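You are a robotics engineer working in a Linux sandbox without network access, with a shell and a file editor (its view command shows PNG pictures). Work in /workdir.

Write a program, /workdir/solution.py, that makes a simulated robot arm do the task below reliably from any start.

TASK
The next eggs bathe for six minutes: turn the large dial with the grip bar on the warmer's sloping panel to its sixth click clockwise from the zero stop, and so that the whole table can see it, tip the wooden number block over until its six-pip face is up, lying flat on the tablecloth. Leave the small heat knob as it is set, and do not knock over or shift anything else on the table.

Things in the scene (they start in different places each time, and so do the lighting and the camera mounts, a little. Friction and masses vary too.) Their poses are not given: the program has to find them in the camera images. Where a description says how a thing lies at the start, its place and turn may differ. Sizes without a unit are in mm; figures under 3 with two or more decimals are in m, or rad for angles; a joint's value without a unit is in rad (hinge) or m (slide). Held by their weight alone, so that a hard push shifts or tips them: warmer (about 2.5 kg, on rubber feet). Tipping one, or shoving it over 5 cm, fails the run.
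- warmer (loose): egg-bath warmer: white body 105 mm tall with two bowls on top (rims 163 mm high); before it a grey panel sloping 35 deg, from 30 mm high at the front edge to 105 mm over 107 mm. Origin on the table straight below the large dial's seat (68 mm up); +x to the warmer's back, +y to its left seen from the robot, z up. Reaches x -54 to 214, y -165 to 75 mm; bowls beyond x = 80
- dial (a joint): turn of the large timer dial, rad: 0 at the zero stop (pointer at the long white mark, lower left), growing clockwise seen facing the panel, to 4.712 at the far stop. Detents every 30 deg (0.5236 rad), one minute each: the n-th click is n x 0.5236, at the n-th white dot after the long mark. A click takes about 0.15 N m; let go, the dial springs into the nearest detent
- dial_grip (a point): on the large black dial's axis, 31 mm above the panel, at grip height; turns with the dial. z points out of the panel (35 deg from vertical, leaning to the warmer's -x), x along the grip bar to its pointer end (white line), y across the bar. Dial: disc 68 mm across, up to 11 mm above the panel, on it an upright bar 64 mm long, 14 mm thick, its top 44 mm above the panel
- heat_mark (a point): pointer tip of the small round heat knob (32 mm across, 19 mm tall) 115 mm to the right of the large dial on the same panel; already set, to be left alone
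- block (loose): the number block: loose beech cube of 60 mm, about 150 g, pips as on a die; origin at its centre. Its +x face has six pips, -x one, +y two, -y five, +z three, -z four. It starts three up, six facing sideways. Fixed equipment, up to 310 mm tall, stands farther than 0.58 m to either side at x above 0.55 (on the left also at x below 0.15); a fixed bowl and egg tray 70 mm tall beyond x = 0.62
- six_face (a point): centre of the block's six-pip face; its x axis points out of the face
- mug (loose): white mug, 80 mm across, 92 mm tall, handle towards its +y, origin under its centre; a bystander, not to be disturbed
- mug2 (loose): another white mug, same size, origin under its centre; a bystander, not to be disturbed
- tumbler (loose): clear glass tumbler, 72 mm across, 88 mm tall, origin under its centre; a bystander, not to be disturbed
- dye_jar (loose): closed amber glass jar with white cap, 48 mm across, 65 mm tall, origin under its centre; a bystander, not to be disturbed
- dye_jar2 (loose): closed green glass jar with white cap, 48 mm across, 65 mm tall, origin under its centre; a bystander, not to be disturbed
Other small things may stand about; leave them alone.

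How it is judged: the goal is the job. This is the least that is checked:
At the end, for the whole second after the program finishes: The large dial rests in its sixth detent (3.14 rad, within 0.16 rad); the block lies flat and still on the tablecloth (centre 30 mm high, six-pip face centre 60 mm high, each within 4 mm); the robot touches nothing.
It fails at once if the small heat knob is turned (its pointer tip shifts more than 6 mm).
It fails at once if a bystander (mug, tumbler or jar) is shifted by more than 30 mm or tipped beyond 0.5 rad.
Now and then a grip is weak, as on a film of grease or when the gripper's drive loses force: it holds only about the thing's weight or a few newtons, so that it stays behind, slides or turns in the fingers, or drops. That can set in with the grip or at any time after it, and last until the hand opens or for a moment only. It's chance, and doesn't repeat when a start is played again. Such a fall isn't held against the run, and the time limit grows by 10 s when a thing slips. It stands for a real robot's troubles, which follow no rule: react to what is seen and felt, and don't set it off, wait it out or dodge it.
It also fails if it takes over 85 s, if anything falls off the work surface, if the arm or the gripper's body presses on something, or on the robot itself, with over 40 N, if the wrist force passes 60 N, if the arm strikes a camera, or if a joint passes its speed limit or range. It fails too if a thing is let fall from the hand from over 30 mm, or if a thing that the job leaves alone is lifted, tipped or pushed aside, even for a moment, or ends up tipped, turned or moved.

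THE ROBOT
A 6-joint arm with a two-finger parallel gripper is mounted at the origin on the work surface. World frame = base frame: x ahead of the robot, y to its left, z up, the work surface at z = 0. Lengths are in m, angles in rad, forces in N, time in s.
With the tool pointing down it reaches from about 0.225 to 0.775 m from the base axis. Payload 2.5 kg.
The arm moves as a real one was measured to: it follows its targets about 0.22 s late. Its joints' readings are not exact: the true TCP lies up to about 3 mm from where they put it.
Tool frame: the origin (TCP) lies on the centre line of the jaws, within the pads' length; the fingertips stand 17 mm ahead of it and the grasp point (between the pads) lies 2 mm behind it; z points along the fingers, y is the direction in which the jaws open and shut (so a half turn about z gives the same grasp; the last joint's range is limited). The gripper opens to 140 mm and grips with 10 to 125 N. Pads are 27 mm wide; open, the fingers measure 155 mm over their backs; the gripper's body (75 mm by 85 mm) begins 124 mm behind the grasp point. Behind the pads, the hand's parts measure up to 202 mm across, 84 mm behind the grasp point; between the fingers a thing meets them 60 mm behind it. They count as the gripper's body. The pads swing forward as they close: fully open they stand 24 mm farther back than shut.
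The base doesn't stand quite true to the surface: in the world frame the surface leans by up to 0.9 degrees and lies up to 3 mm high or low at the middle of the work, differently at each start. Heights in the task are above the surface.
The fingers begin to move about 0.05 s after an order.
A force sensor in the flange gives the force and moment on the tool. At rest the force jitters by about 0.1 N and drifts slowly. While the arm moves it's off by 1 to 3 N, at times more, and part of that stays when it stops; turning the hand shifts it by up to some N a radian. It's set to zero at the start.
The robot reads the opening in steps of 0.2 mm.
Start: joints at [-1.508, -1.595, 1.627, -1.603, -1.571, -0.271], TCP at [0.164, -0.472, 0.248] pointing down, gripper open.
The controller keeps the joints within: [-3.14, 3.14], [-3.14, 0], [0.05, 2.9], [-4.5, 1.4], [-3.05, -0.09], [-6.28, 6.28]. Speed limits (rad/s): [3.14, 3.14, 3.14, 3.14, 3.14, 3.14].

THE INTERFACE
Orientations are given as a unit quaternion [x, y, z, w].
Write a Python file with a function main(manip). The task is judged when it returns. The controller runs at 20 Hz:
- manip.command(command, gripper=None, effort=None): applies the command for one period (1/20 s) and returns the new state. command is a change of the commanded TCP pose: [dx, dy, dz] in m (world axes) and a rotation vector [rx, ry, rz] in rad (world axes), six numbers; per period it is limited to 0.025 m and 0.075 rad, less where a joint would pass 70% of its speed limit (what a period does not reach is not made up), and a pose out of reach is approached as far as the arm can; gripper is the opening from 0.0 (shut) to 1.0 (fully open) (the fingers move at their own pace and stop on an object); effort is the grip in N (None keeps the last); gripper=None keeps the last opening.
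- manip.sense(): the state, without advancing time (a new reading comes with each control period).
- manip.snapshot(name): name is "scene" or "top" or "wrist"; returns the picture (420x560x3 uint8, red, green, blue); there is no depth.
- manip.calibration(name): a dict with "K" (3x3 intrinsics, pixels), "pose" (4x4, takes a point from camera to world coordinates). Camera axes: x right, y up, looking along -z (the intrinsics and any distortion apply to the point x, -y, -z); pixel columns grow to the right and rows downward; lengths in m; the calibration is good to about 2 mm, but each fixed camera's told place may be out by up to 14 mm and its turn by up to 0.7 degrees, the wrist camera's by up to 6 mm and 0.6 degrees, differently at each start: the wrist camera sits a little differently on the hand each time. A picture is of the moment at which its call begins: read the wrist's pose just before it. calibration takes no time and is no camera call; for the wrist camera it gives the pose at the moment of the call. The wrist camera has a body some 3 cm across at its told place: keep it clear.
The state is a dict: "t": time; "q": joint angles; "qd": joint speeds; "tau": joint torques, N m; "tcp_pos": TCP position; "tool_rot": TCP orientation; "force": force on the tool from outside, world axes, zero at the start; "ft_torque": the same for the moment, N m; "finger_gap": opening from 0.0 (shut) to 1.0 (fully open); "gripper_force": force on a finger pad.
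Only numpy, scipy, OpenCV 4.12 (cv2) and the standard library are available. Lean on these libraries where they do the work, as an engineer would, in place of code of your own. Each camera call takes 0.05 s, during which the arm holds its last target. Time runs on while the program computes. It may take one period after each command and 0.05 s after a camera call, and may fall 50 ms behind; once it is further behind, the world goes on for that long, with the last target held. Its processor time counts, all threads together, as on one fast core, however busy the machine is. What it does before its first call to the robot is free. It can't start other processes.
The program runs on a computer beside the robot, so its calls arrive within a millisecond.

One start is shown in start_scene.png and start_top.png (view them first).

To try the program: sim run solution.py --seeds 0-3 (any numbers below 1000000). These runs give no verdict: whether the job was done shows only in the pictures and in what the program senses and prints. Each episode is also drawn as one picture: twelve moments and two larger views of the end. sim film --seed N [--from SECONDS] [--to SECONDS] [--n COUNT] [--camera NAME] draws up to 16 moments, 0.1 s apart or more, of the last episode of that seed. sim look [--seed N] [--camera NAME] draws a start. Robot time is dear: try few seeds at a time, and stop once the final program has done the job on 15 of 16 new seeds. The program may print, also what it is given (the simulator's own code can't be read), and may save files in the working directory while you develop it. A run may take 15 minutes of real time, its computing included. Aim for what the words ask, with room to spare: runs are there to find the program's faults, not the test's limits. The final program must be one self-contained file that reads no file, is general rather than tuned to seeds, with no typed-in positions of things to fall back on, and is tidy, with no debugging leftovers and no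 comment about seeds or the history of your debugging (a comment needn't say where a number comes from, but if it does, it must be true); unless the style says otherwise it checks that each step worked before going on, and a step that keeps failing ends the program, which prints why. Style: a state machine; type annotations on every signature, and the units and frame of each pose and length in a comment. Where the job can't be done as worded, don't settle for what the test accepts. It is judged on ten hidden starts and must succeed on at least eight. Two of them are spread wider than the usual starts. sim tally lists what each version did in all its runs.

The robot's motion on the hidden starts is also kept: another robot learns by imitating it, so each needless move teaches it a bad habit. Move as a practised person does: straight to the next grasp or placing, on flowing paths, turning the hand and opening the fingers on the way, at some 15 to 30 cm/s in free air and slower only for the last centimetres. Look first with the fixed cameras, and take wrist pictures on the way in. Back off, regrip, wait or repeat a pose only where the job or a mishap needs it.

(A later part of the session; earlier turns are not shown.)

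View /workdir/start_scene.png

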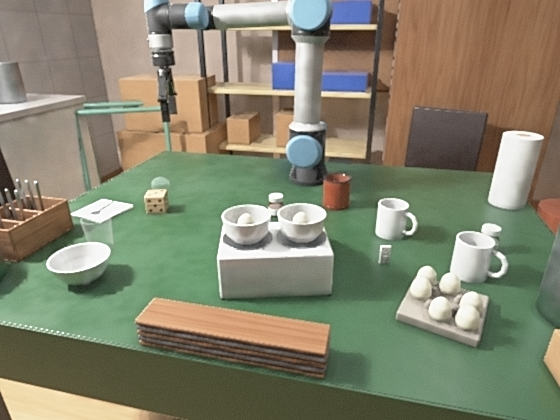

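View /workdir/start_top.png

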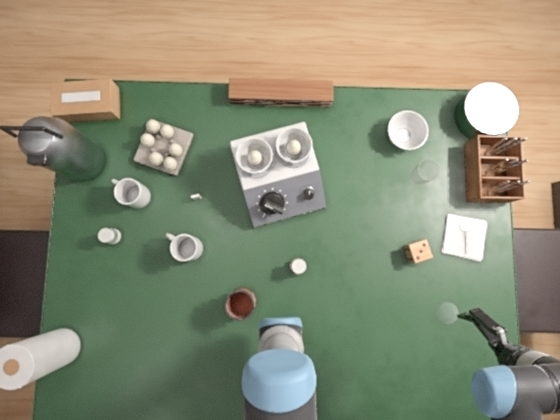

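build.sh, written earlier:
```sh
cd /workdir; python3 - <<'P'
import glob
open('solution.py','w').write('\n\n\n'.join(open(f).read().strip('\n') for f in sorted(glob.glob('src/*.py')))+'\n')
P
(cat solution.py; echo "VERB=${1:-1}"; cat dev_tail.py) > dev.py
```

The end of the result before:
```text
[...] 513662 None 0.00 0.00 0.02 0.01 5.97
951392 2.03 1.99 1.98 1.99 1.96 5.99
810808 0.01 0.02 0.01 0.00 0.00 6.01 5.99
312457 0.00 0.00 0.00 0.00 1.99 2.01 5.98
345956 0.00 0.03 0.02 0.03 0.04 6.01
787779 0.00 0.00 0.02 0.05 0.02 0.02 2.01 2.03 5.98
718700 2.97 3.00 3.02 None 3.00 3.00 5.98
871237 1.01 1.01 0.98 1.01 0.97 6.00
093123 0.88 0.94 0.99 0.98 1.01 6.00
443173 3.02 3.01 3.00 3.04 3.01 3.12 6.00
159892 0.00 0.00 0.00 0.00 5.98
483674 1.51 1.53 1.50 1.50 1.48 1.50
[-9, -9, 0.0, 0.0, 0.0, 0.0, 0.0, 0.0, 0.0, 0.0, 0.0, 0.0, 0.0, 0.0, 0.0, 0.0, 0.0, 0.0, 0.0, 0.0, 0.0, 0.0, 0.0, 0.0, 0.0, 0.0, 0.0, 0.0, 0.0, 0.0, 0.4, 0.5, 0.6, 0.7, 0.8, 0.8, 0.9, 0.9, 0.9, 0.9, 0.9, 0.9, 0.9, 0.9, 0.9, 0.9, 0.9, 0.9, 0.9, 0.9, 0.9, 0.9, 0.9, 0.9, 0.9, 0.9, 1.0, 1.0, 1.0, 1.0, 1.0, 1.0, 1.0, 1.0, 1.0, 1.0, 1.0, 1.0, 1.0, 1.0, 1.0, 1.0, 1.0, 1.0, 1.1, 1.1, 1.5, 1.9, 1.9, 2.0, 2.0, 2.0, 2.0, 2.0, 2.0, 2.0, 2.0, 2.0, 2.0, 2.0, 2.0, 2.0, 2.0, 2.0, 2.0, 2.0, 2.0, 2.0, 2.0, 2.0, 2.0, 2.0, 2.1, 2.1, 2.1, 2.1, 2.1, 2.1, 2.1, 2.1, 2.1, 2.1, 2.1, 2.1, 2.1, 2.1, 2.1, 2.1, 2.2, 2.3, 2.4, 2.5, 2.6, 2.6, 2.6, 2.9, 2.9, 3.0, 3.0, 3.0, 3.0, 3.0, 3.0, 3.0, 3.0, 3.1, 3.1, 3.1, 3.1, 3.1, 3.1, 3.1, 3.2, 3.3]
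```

```bash
cd /workdir; sh build.sh 0; awk 'length>120' solution.py; sim run solution.py --seeds 1002-1002; sim run solution.py --seeds 2000-2007
```

```text
seed 1002: ran (16.61 s, 0.21 s of it while the program computed)
  peaks (forces smoothed over 0.04 s; joint_speed as a share of its limit): {'wrist_N': 9.36, 'joint_speed': 0.5}
  printed:
    Done: the dial is at its sixth click and the block lies six up
seed 1002 drawn, picture: /workdir/pics/film_53_1002.png
1 run
seed 2000: ran (15.9 s, 0.35 s of it while the program computed)
  peaks (forces smoothed over 0.04 s; joint_speed as a share of its limit): {'wrist_N': 7.82, 'joint_speed': 0.51}
  printed:
    Done: the dial is at its sixth click and the block lies six up
seed 2001: ran (17.16 s, 0.21 s of it while the program computed)
  peaks (forces smoothed over 0.04 s; joint_speed as a share of its limit): {'wrist_N': 13.54, 'joint_speed': 0.57}
  printed:
    Done: the dial is at its sixth click and the block lies six up
seed 2002: ran (16.87 s, 0.38 s of it while the program computed)
  peaks (forces smoothed over 0.04 s; joint_speed as a share of its limit): {'wrist_N': 11.45, 'joint_speed': 0.39}
  printed:
    Done: the dial is at its sixth click and the block lies six up
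seed 2003: ran (17.26 s, 0.26 s of it while the program computed)
  peaks (forces smoothed over 0.04 s; joint_speed as a share of its limit): {'wrist_N': 9.35, 'joint_speed': 0.57}
  printed:
    Done: the dial is at its sixth click and the block lies six up
seed 2004: ran (24.33 s, 0.38 s of it while the program computed)
  peaks (forces smoothed over 0.04 s; joint_speed as a share of its limit): {'wrist_N': 17.81, 'joint_speed': 0.55}
  printed:
    Done: the dial is at its sixth click and the block lies six up
seed 2005: ran (17.02 s, 0.53 s of it while the program computed)
  peaks (forces smoothed over 0.04 s; joint_speed as a share of its limit): {'wrist_N': 12.24, 'joint_speed': 0.41}
  printed:
    Done: the dial is at its sixth click and the block lies six up
seed 2006: ran (16.02 s, 0.23 s of it while the program computed)
  peaks (forces smoothed over 0.04 s; joint_speed as a share of its limit): {'wrist_N': 14.49, 'joint_speed': 0.49}
  printed:
    Done: the dial is at its sixth click and the block lies six up
seed 2007: ran (16.51 s, 0.31 s of it while the program computed)
  peaks (forces smoothed over 0.04 s; joint_speed as a share of its limit): {'wrist_N': 13.87, 'joint_speed': 0.54}
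  printed:
    Done: the dial is at its sixth click and the block lies six up
seed 2000 drawn, picture: /workdir/pics/film_61_2000.png
seed 2001 drawn, picture: /workdir/pics/film_61_2001.png
seed 2002 drawn, picture: /workdir/pics/film_61_2002.png
seed 2003 drawn, picture: /workdir/pics/film_61_2003.png
seed 2004 drawn, picture: /workdir/pics/film_61_2004.png
seed 2005 drawn, picture: /workdir/pics/film_61_2005.png
seed 2006 drawn, picture: /workdir/pics/film_61_2006.png
seed 2007 drawn, picture: /workdir/pics/film_61_2007.png
8 run
```

```bash
cd /workdir; sim run solution.py --seeds 2008-2015 | grep -v drawn; cat > fin.py <<'E'
import cv2,glob,numpy as np,subprocess
o=[]
for s in range(2000,2016):
    im=cv2.imread(glob.glob(f'pics/film_*_{s}.png')[0]);end=im[675:]
    f=subprocess.run(f'sim look --seed {s} --camera top',shell=True,capture_output=True,text=True).stdout.split()[-1]
    a=cv2.cvtColor(cv2.resize(cv2.imread(f),(600,450),interpolation=cv2.INTER_CUBIC),cv2.COLOR_BGR2GRAY);top=end[:450,600:];b=cv2.cvtColor(top,cv2.COLOR_BGR2GRAY)
    d=cv2.resize(np.dstack([b,b,a])[100:330,80:520],None,fx=1.5,fy=1.5,interpolation=cv2.INTER_CUBIC)
    o.append(cv2.putText(np.hstack([d,cv2.resize(end[100:345,160:380],(310,345))]),str(s),(3,335),0,.8,(0,255,255),2))
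for k in (0,1): cv2.imwrite(f'e{k}.png',np.vstack([np.hstack(o[i:i+2]) for i in range(8*k,8*k+8,2)]))
E
python3 fin.py
```

View /workdir/e0.png

View /workdir/e1.png

```text
seed 2008: ran (14.91 s, 0.16 s of it while the program computed)
  peaks (forces smoothed over 0.04 s; joint_speed as a share of its limit): {'wrist_N': 13.27, 'joint_speed': 0.58}
  printed:
    Done: the dial is at its sixth click and the block lies six up
seed 2009: ran (16.93 s, 0.48 s of it while the program computed)
  peaks (forces smoothed over 0.04 s; joint_speed as a share of its limit): {'wrist_N': 14.15, 'joint_speed': 0.52}
  printed:
    Done: the dial is at its sixth click and the block lies six up
seed 2010: ran (16.78 s, 0.33 s of it while the program computed)
  peaks (forces smoothed over 0.04 s; joint_speed as a share of its limit): {'wrist_N': 16.1, 'joint_speed': 0.41}
  printed:
    Done: the dial is at its sixth click and the block lies six up
seed 2011: ran (24.12 s, 0.57 s of it while the program computed)
  peaks (forces smoothed over 0.04 s; joint_speed as a share of its limit): {'wrist_N': 14.24, 'joint_speed': 0.42}
  printed:
    Done: the dial is at its sixth click and the block lies six up
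seed 2012: ran (20.79 s, 0.54 s of it while the program computed)
  peaks (forces smoothed over 0.04 s; joint_speed as a share of its limit): {'wrist_N': 14.99, 'joint_speed': 0.52}
  printed:
    Done: the dial is at its sixth click and the block lies six up
seed 2013: ran (15.99 s, 0.29 s of it while the program computed)
  peaks (forces smoothed over 0.04 s; joint_speed as a share of its limit): {'wrist_N': 16.36, 'joint_speed': 0.54}
  printed:
    Done: the dial is at its sixth click and the block lies six up
seed 2014: ran (16.79 s, 0.34 s of it while the program computed)
  peaks (forces smoothed over 0.04 s; joint_speed as a share of its limit): {'wrist_N': 13.22, 'joint_speed': 0.38}
  printed:
    Done: the dial is at its sixth click and the block lies six up
seed 2015: ran (16.14 s, 0.34 s of it while the program computed)
  peaks (forces smoothed over 0.04 s; joint_speed as a share of its limit): {'wrist_N': 13.43, 'joint_speed': 0.41}
  printed:
    Done: the dial is at its sixth click and the block lies six up
8 run
```

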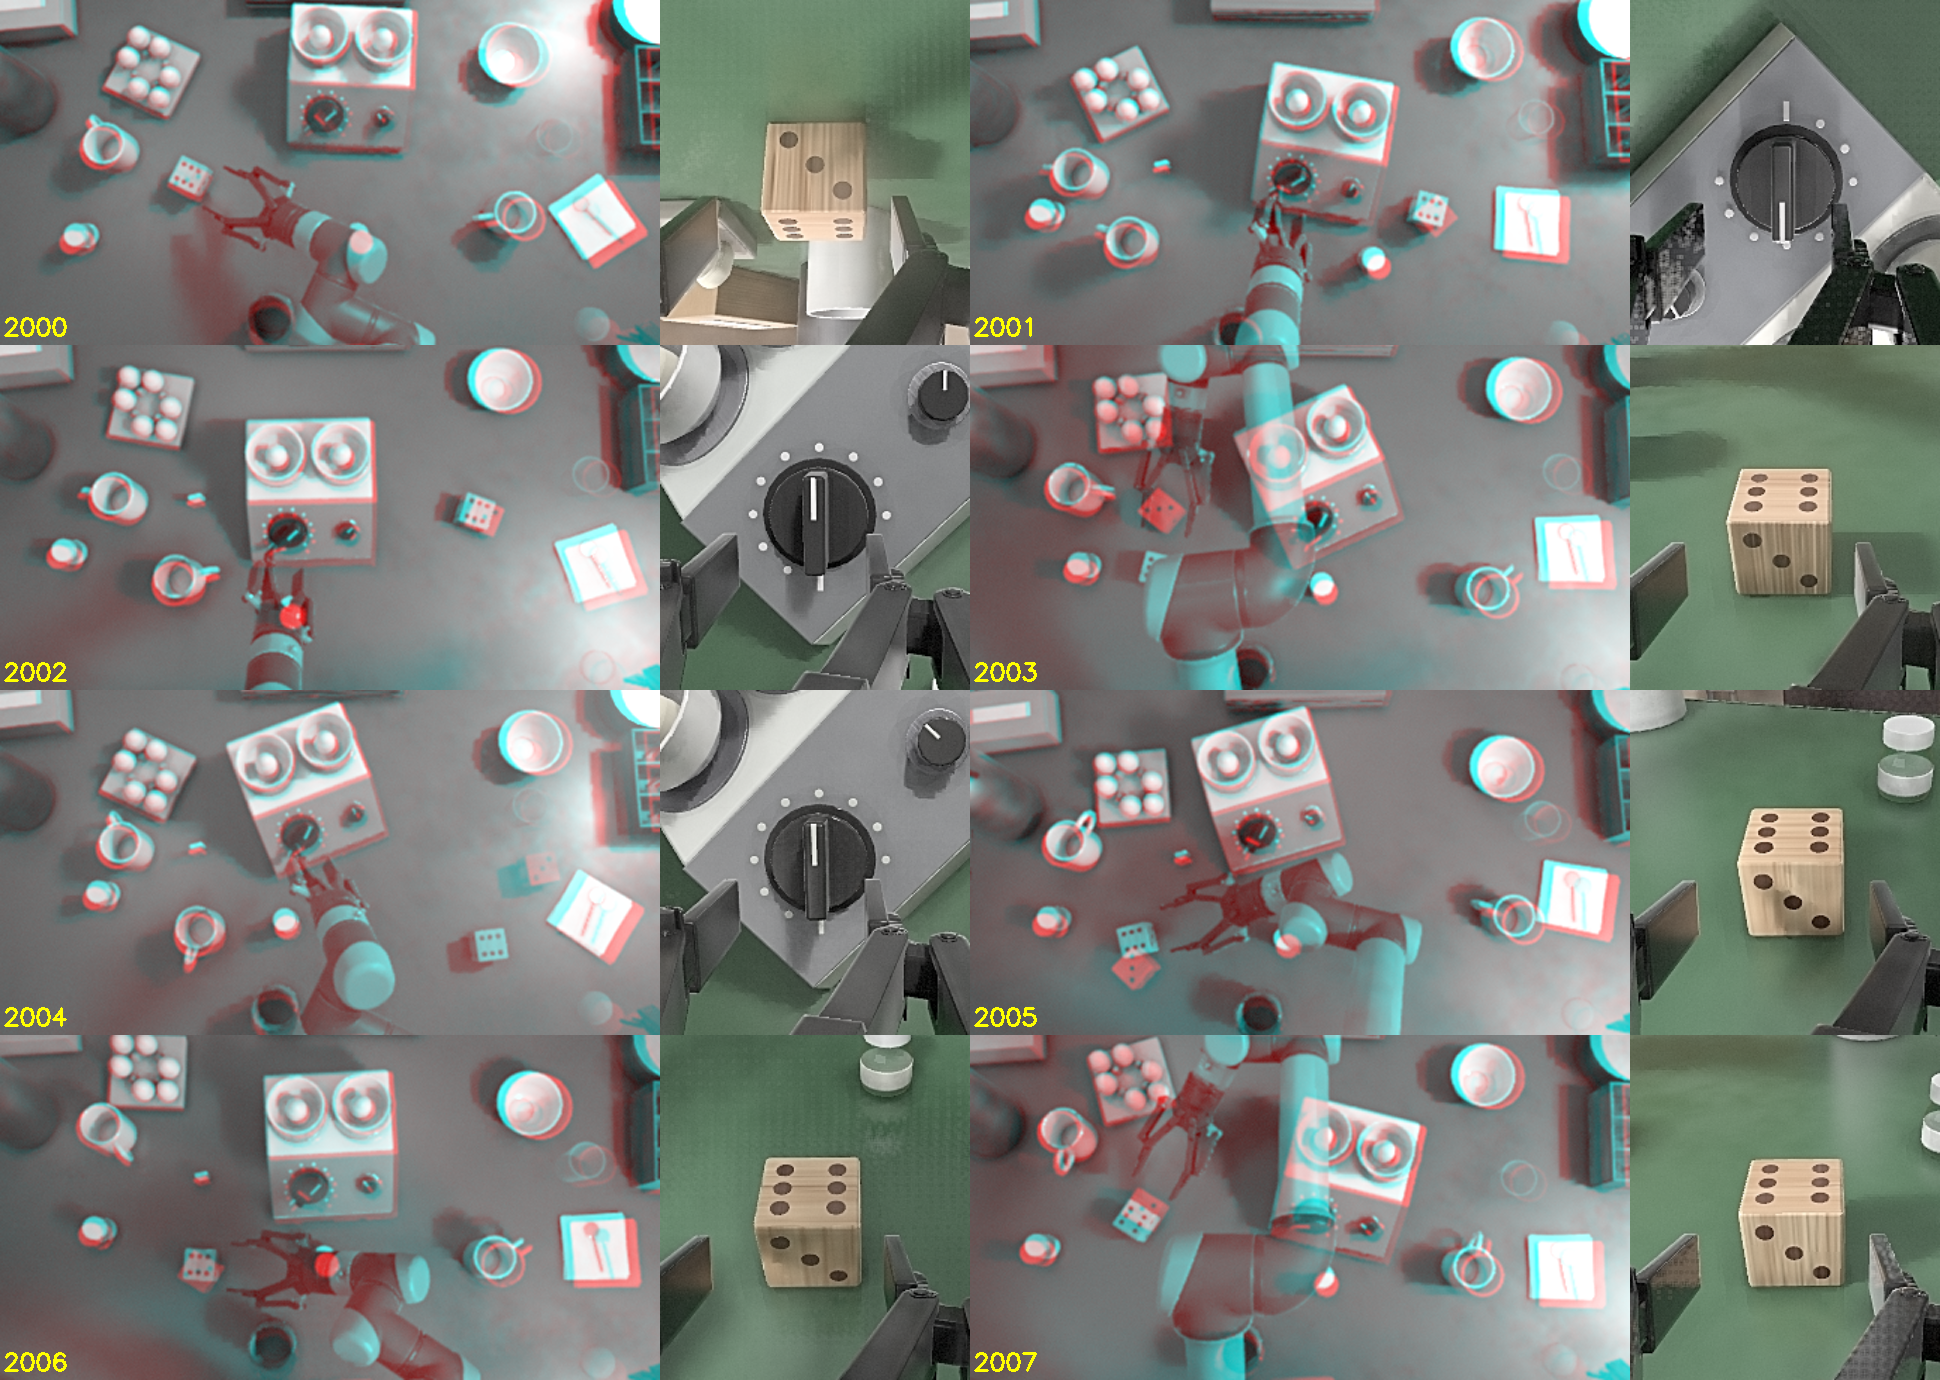

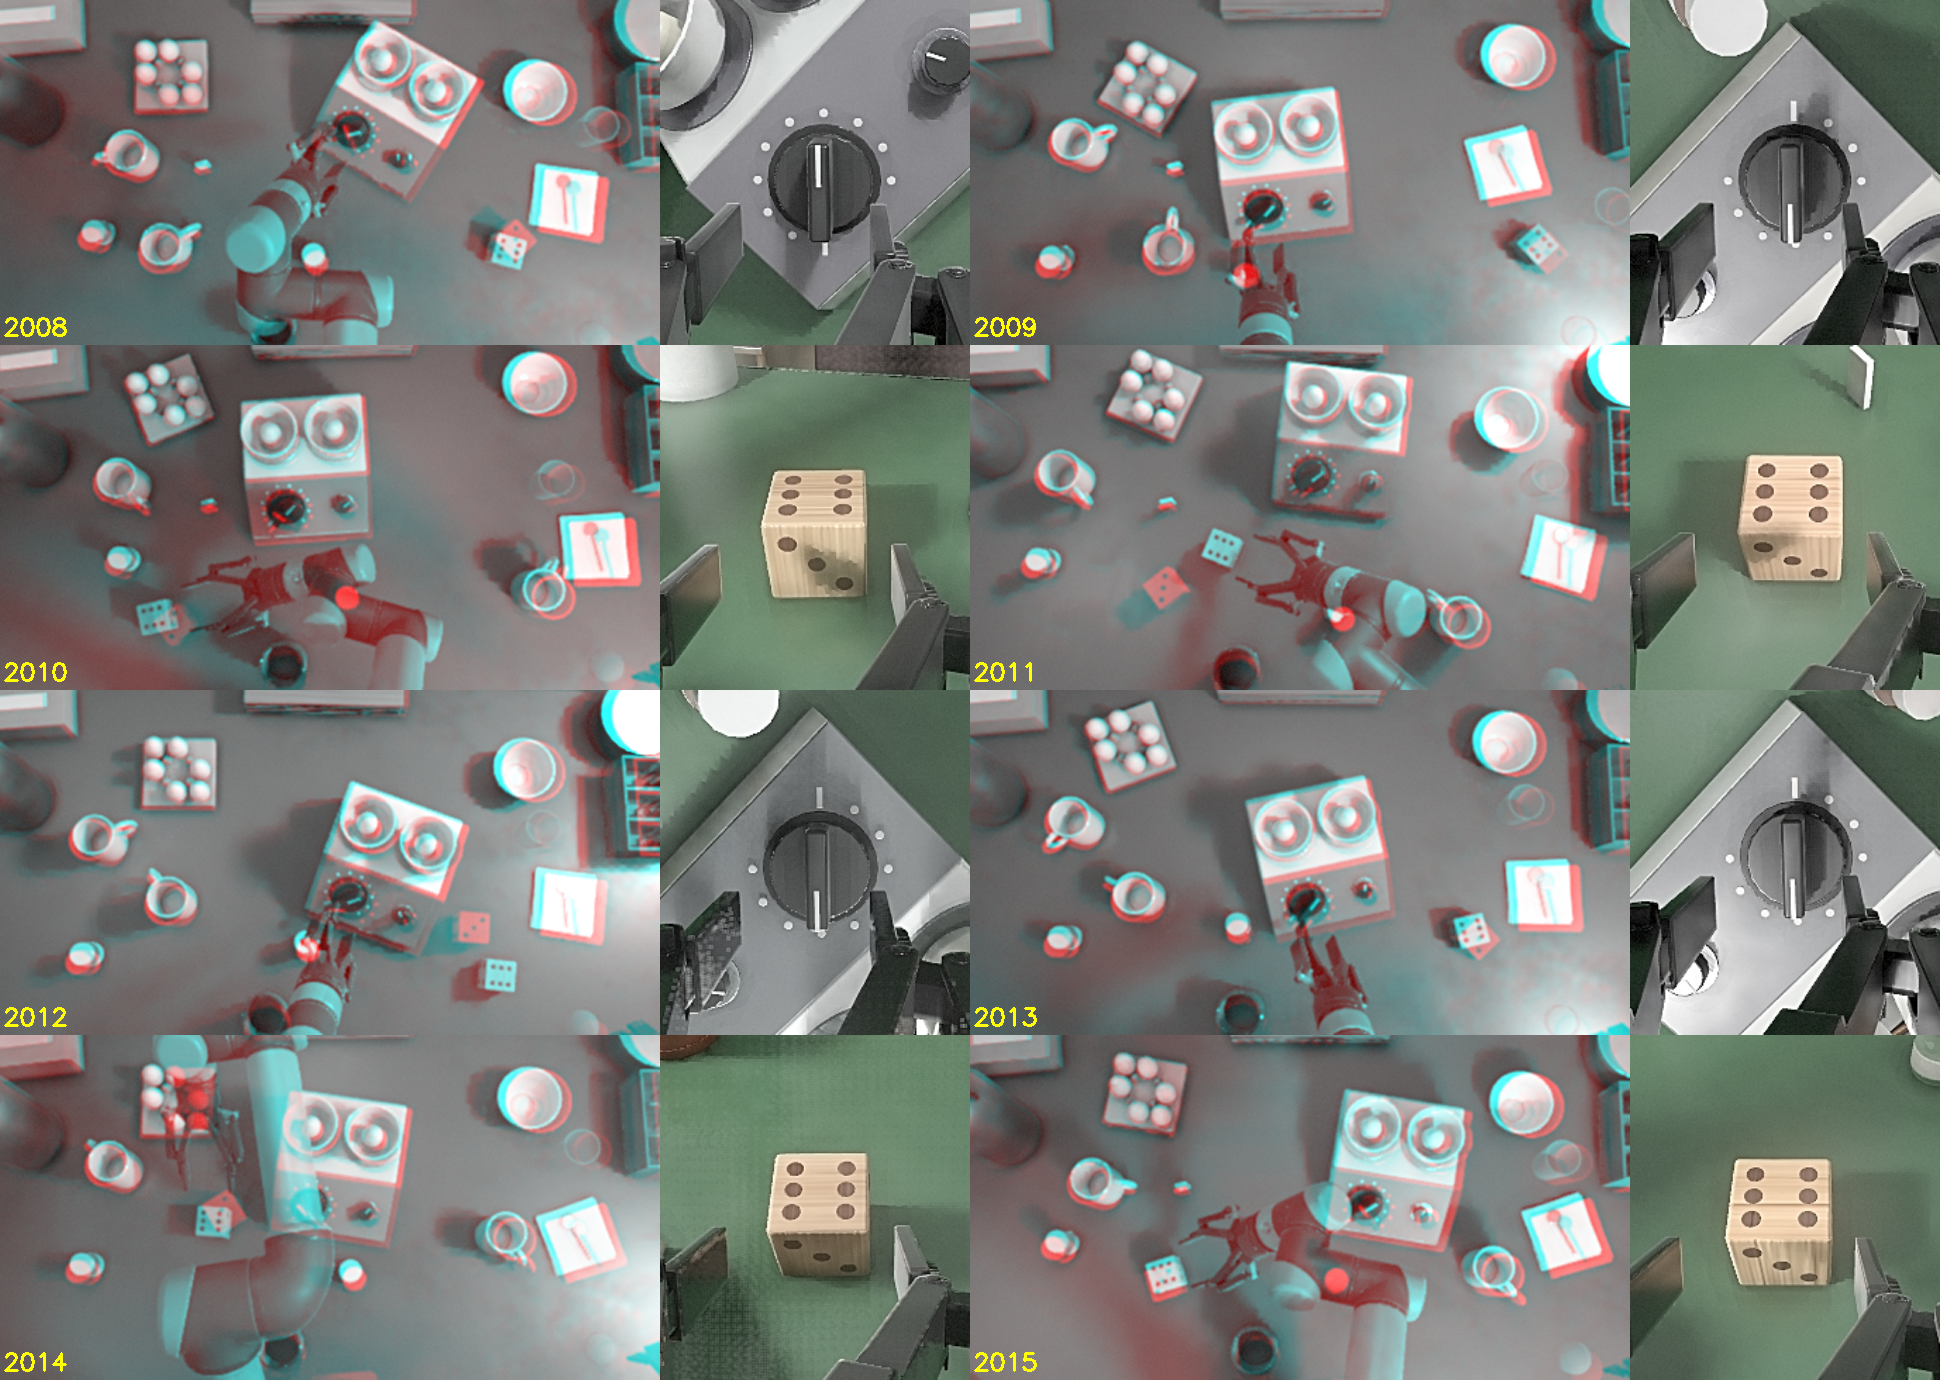

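```bash
cd /workdir; cat > fin.py <<'E'
import cv2,glob,numpy as np,subprocess
o=[];W=None
hp=lambda g:(g-cv2.GaussianBlur(g,(0,0),4))
for s in range(2000,2016):
    top=cv2.imread(glob.glob(f'pics/film_*_{s}.png')[0])[675:,600:]
    f=subprocess.run(f'sim look --seed {s} --camera top',shell=True,capture_output=True,text=True).stdout.split()[-1]
    a=cv2.cvtColor(cv2.imread(f),cv2.COLOR_BGR2GRAY).astype(np.float32);b=cv2.cvtColor(top,cv2.COLOR_BGR2GRAY).astype(np.float32)
    if W is None:
        W=np.float32([[600/560,0,0],[0,450/420,0]])
        for sg in (8,4,2,1): _,W=cv2.findTransformECC(cv2.GaussianBlur(a,(0,0),sg),cv2.GaussianBlur(b,(0,0),sg),W,cv2.MOTION_AFFINE)
    k=cv2.SIFT_create();(k1,d1),(k2,d2)=(k.detectAndCompute(x.astype(np.uint8),None) for x in (a,b))
    m=cv2.BFMatcher(crossCheck=True).match(d1,d2);H,_=cv2.findHomography(np.float32([k1[x.queryIdx].pt for x in m]),np.float32([k2[x.trainIdx].pt for x in m]),cv2.RANSAC,1.5)
    b=cv2.warpPerspective(b,H,(560,420),flags=cv2.WARP_INVERSE_MAP|cv2.INTER_CUBIC)
    o.append(cv2.putText(cv2.resize(np.clip(np.dstack([b,b,a]),0,255).astype(np.uint8)[95:320,80:490],None,fx=1.2,fy=1.2),str(s),(3,262),0,.6,(0,255,255),2))
cv2.imwrite('e0.png',np.vstack([np.hstack(o[i:i+4]) for i in range(0,16,4)]))
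E
python3 fin.py; for s in 2004 2011 2012; do case $s in 2011) a=10; b=23;; *) a=3; b=14;; esac; f=$(sim film --seed $s --from $a --to $b --n 12 --camera wrist | sed 's/picture: //'); cp $f w$s.png; done; python3 -c "
import cv2,numpy as np
I=[cv2.imread(f'w{s}.png') for s in (2004,2011,2012)];cv2.imwrite('e1.png',np.vstack([cv2.resize(i,(1100,620)) for i in I]))"; sim tally | tail -12
```

View /workdir/e0.png

View /workdir/e1.png

```text
version 2, probe.py: 23 runs, on seeds 1-23; peak wrist force 0 N, highest fall 0 mm, largest shift of a thing to be left alone 0 mm
version 3, probe2.py: 1 runs, on seeds 0; peak wrist force 1 N, highest fall 0 mm, largest shift of a thing to be left alone 0 mm
version 4, dev.py: 1 runs, on seeds 0; peak wrist force 16 N, highest fall 0 mm, largest shift of a thing to be left alone 0 mm
version 5, dev.py: 4 runs, on seeds 11-14; peak wrist force 19 N, highest fall 0 mm, largest shift of a thing to be left alone 0 mm
version 6, dev.py: 5 runs, on seeds 22,125,135,177,219; peak wrist force 22 N, highest fall 1 mm, largest shift of a thing to be left alone 0 mm
version 7, dev1.py: 2 runs, on seeds 300-301; peak wrist force 12 N, highest fall 0 mm, largest shift of a thing to be left alone 0 mm
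version 8, dev3.py: 1 runs, on seeds 303; peak wrist force 18 N, highest fall 2 mm, largest shift of a thing to be left alone 0 mm
version 9, dev2.py: 1 runs, on seeds 302; peak wrist force 15 N, highest fall 2 mm, largest shift of a thing to be left alone 0 mm
version 10, dev.py: 4 runs, on seeds 400-403; peak wrist force 17 N, highest fall 1 mm, largest shift of a thing to be left alone 0 mm
version 11, solution.py: 8 runs, on seeds 1000-1007; peak wrist force 21 N, highest fall 0 mm, largest shift of a thing to be left alone 3 mm
version 12, dev1.py: 1 runs, on seeds 1002; peak wrist force 1 N, highest fall 0 mm, largest shift of a thing to be left alone 0 mm
version 13, solution.py as it stands: 17 runs, on seeds 1002,2000-2015; peak wrist force 18 N, highest fall 0 mm, largest shift of a thing to be left alone 1 mm
```

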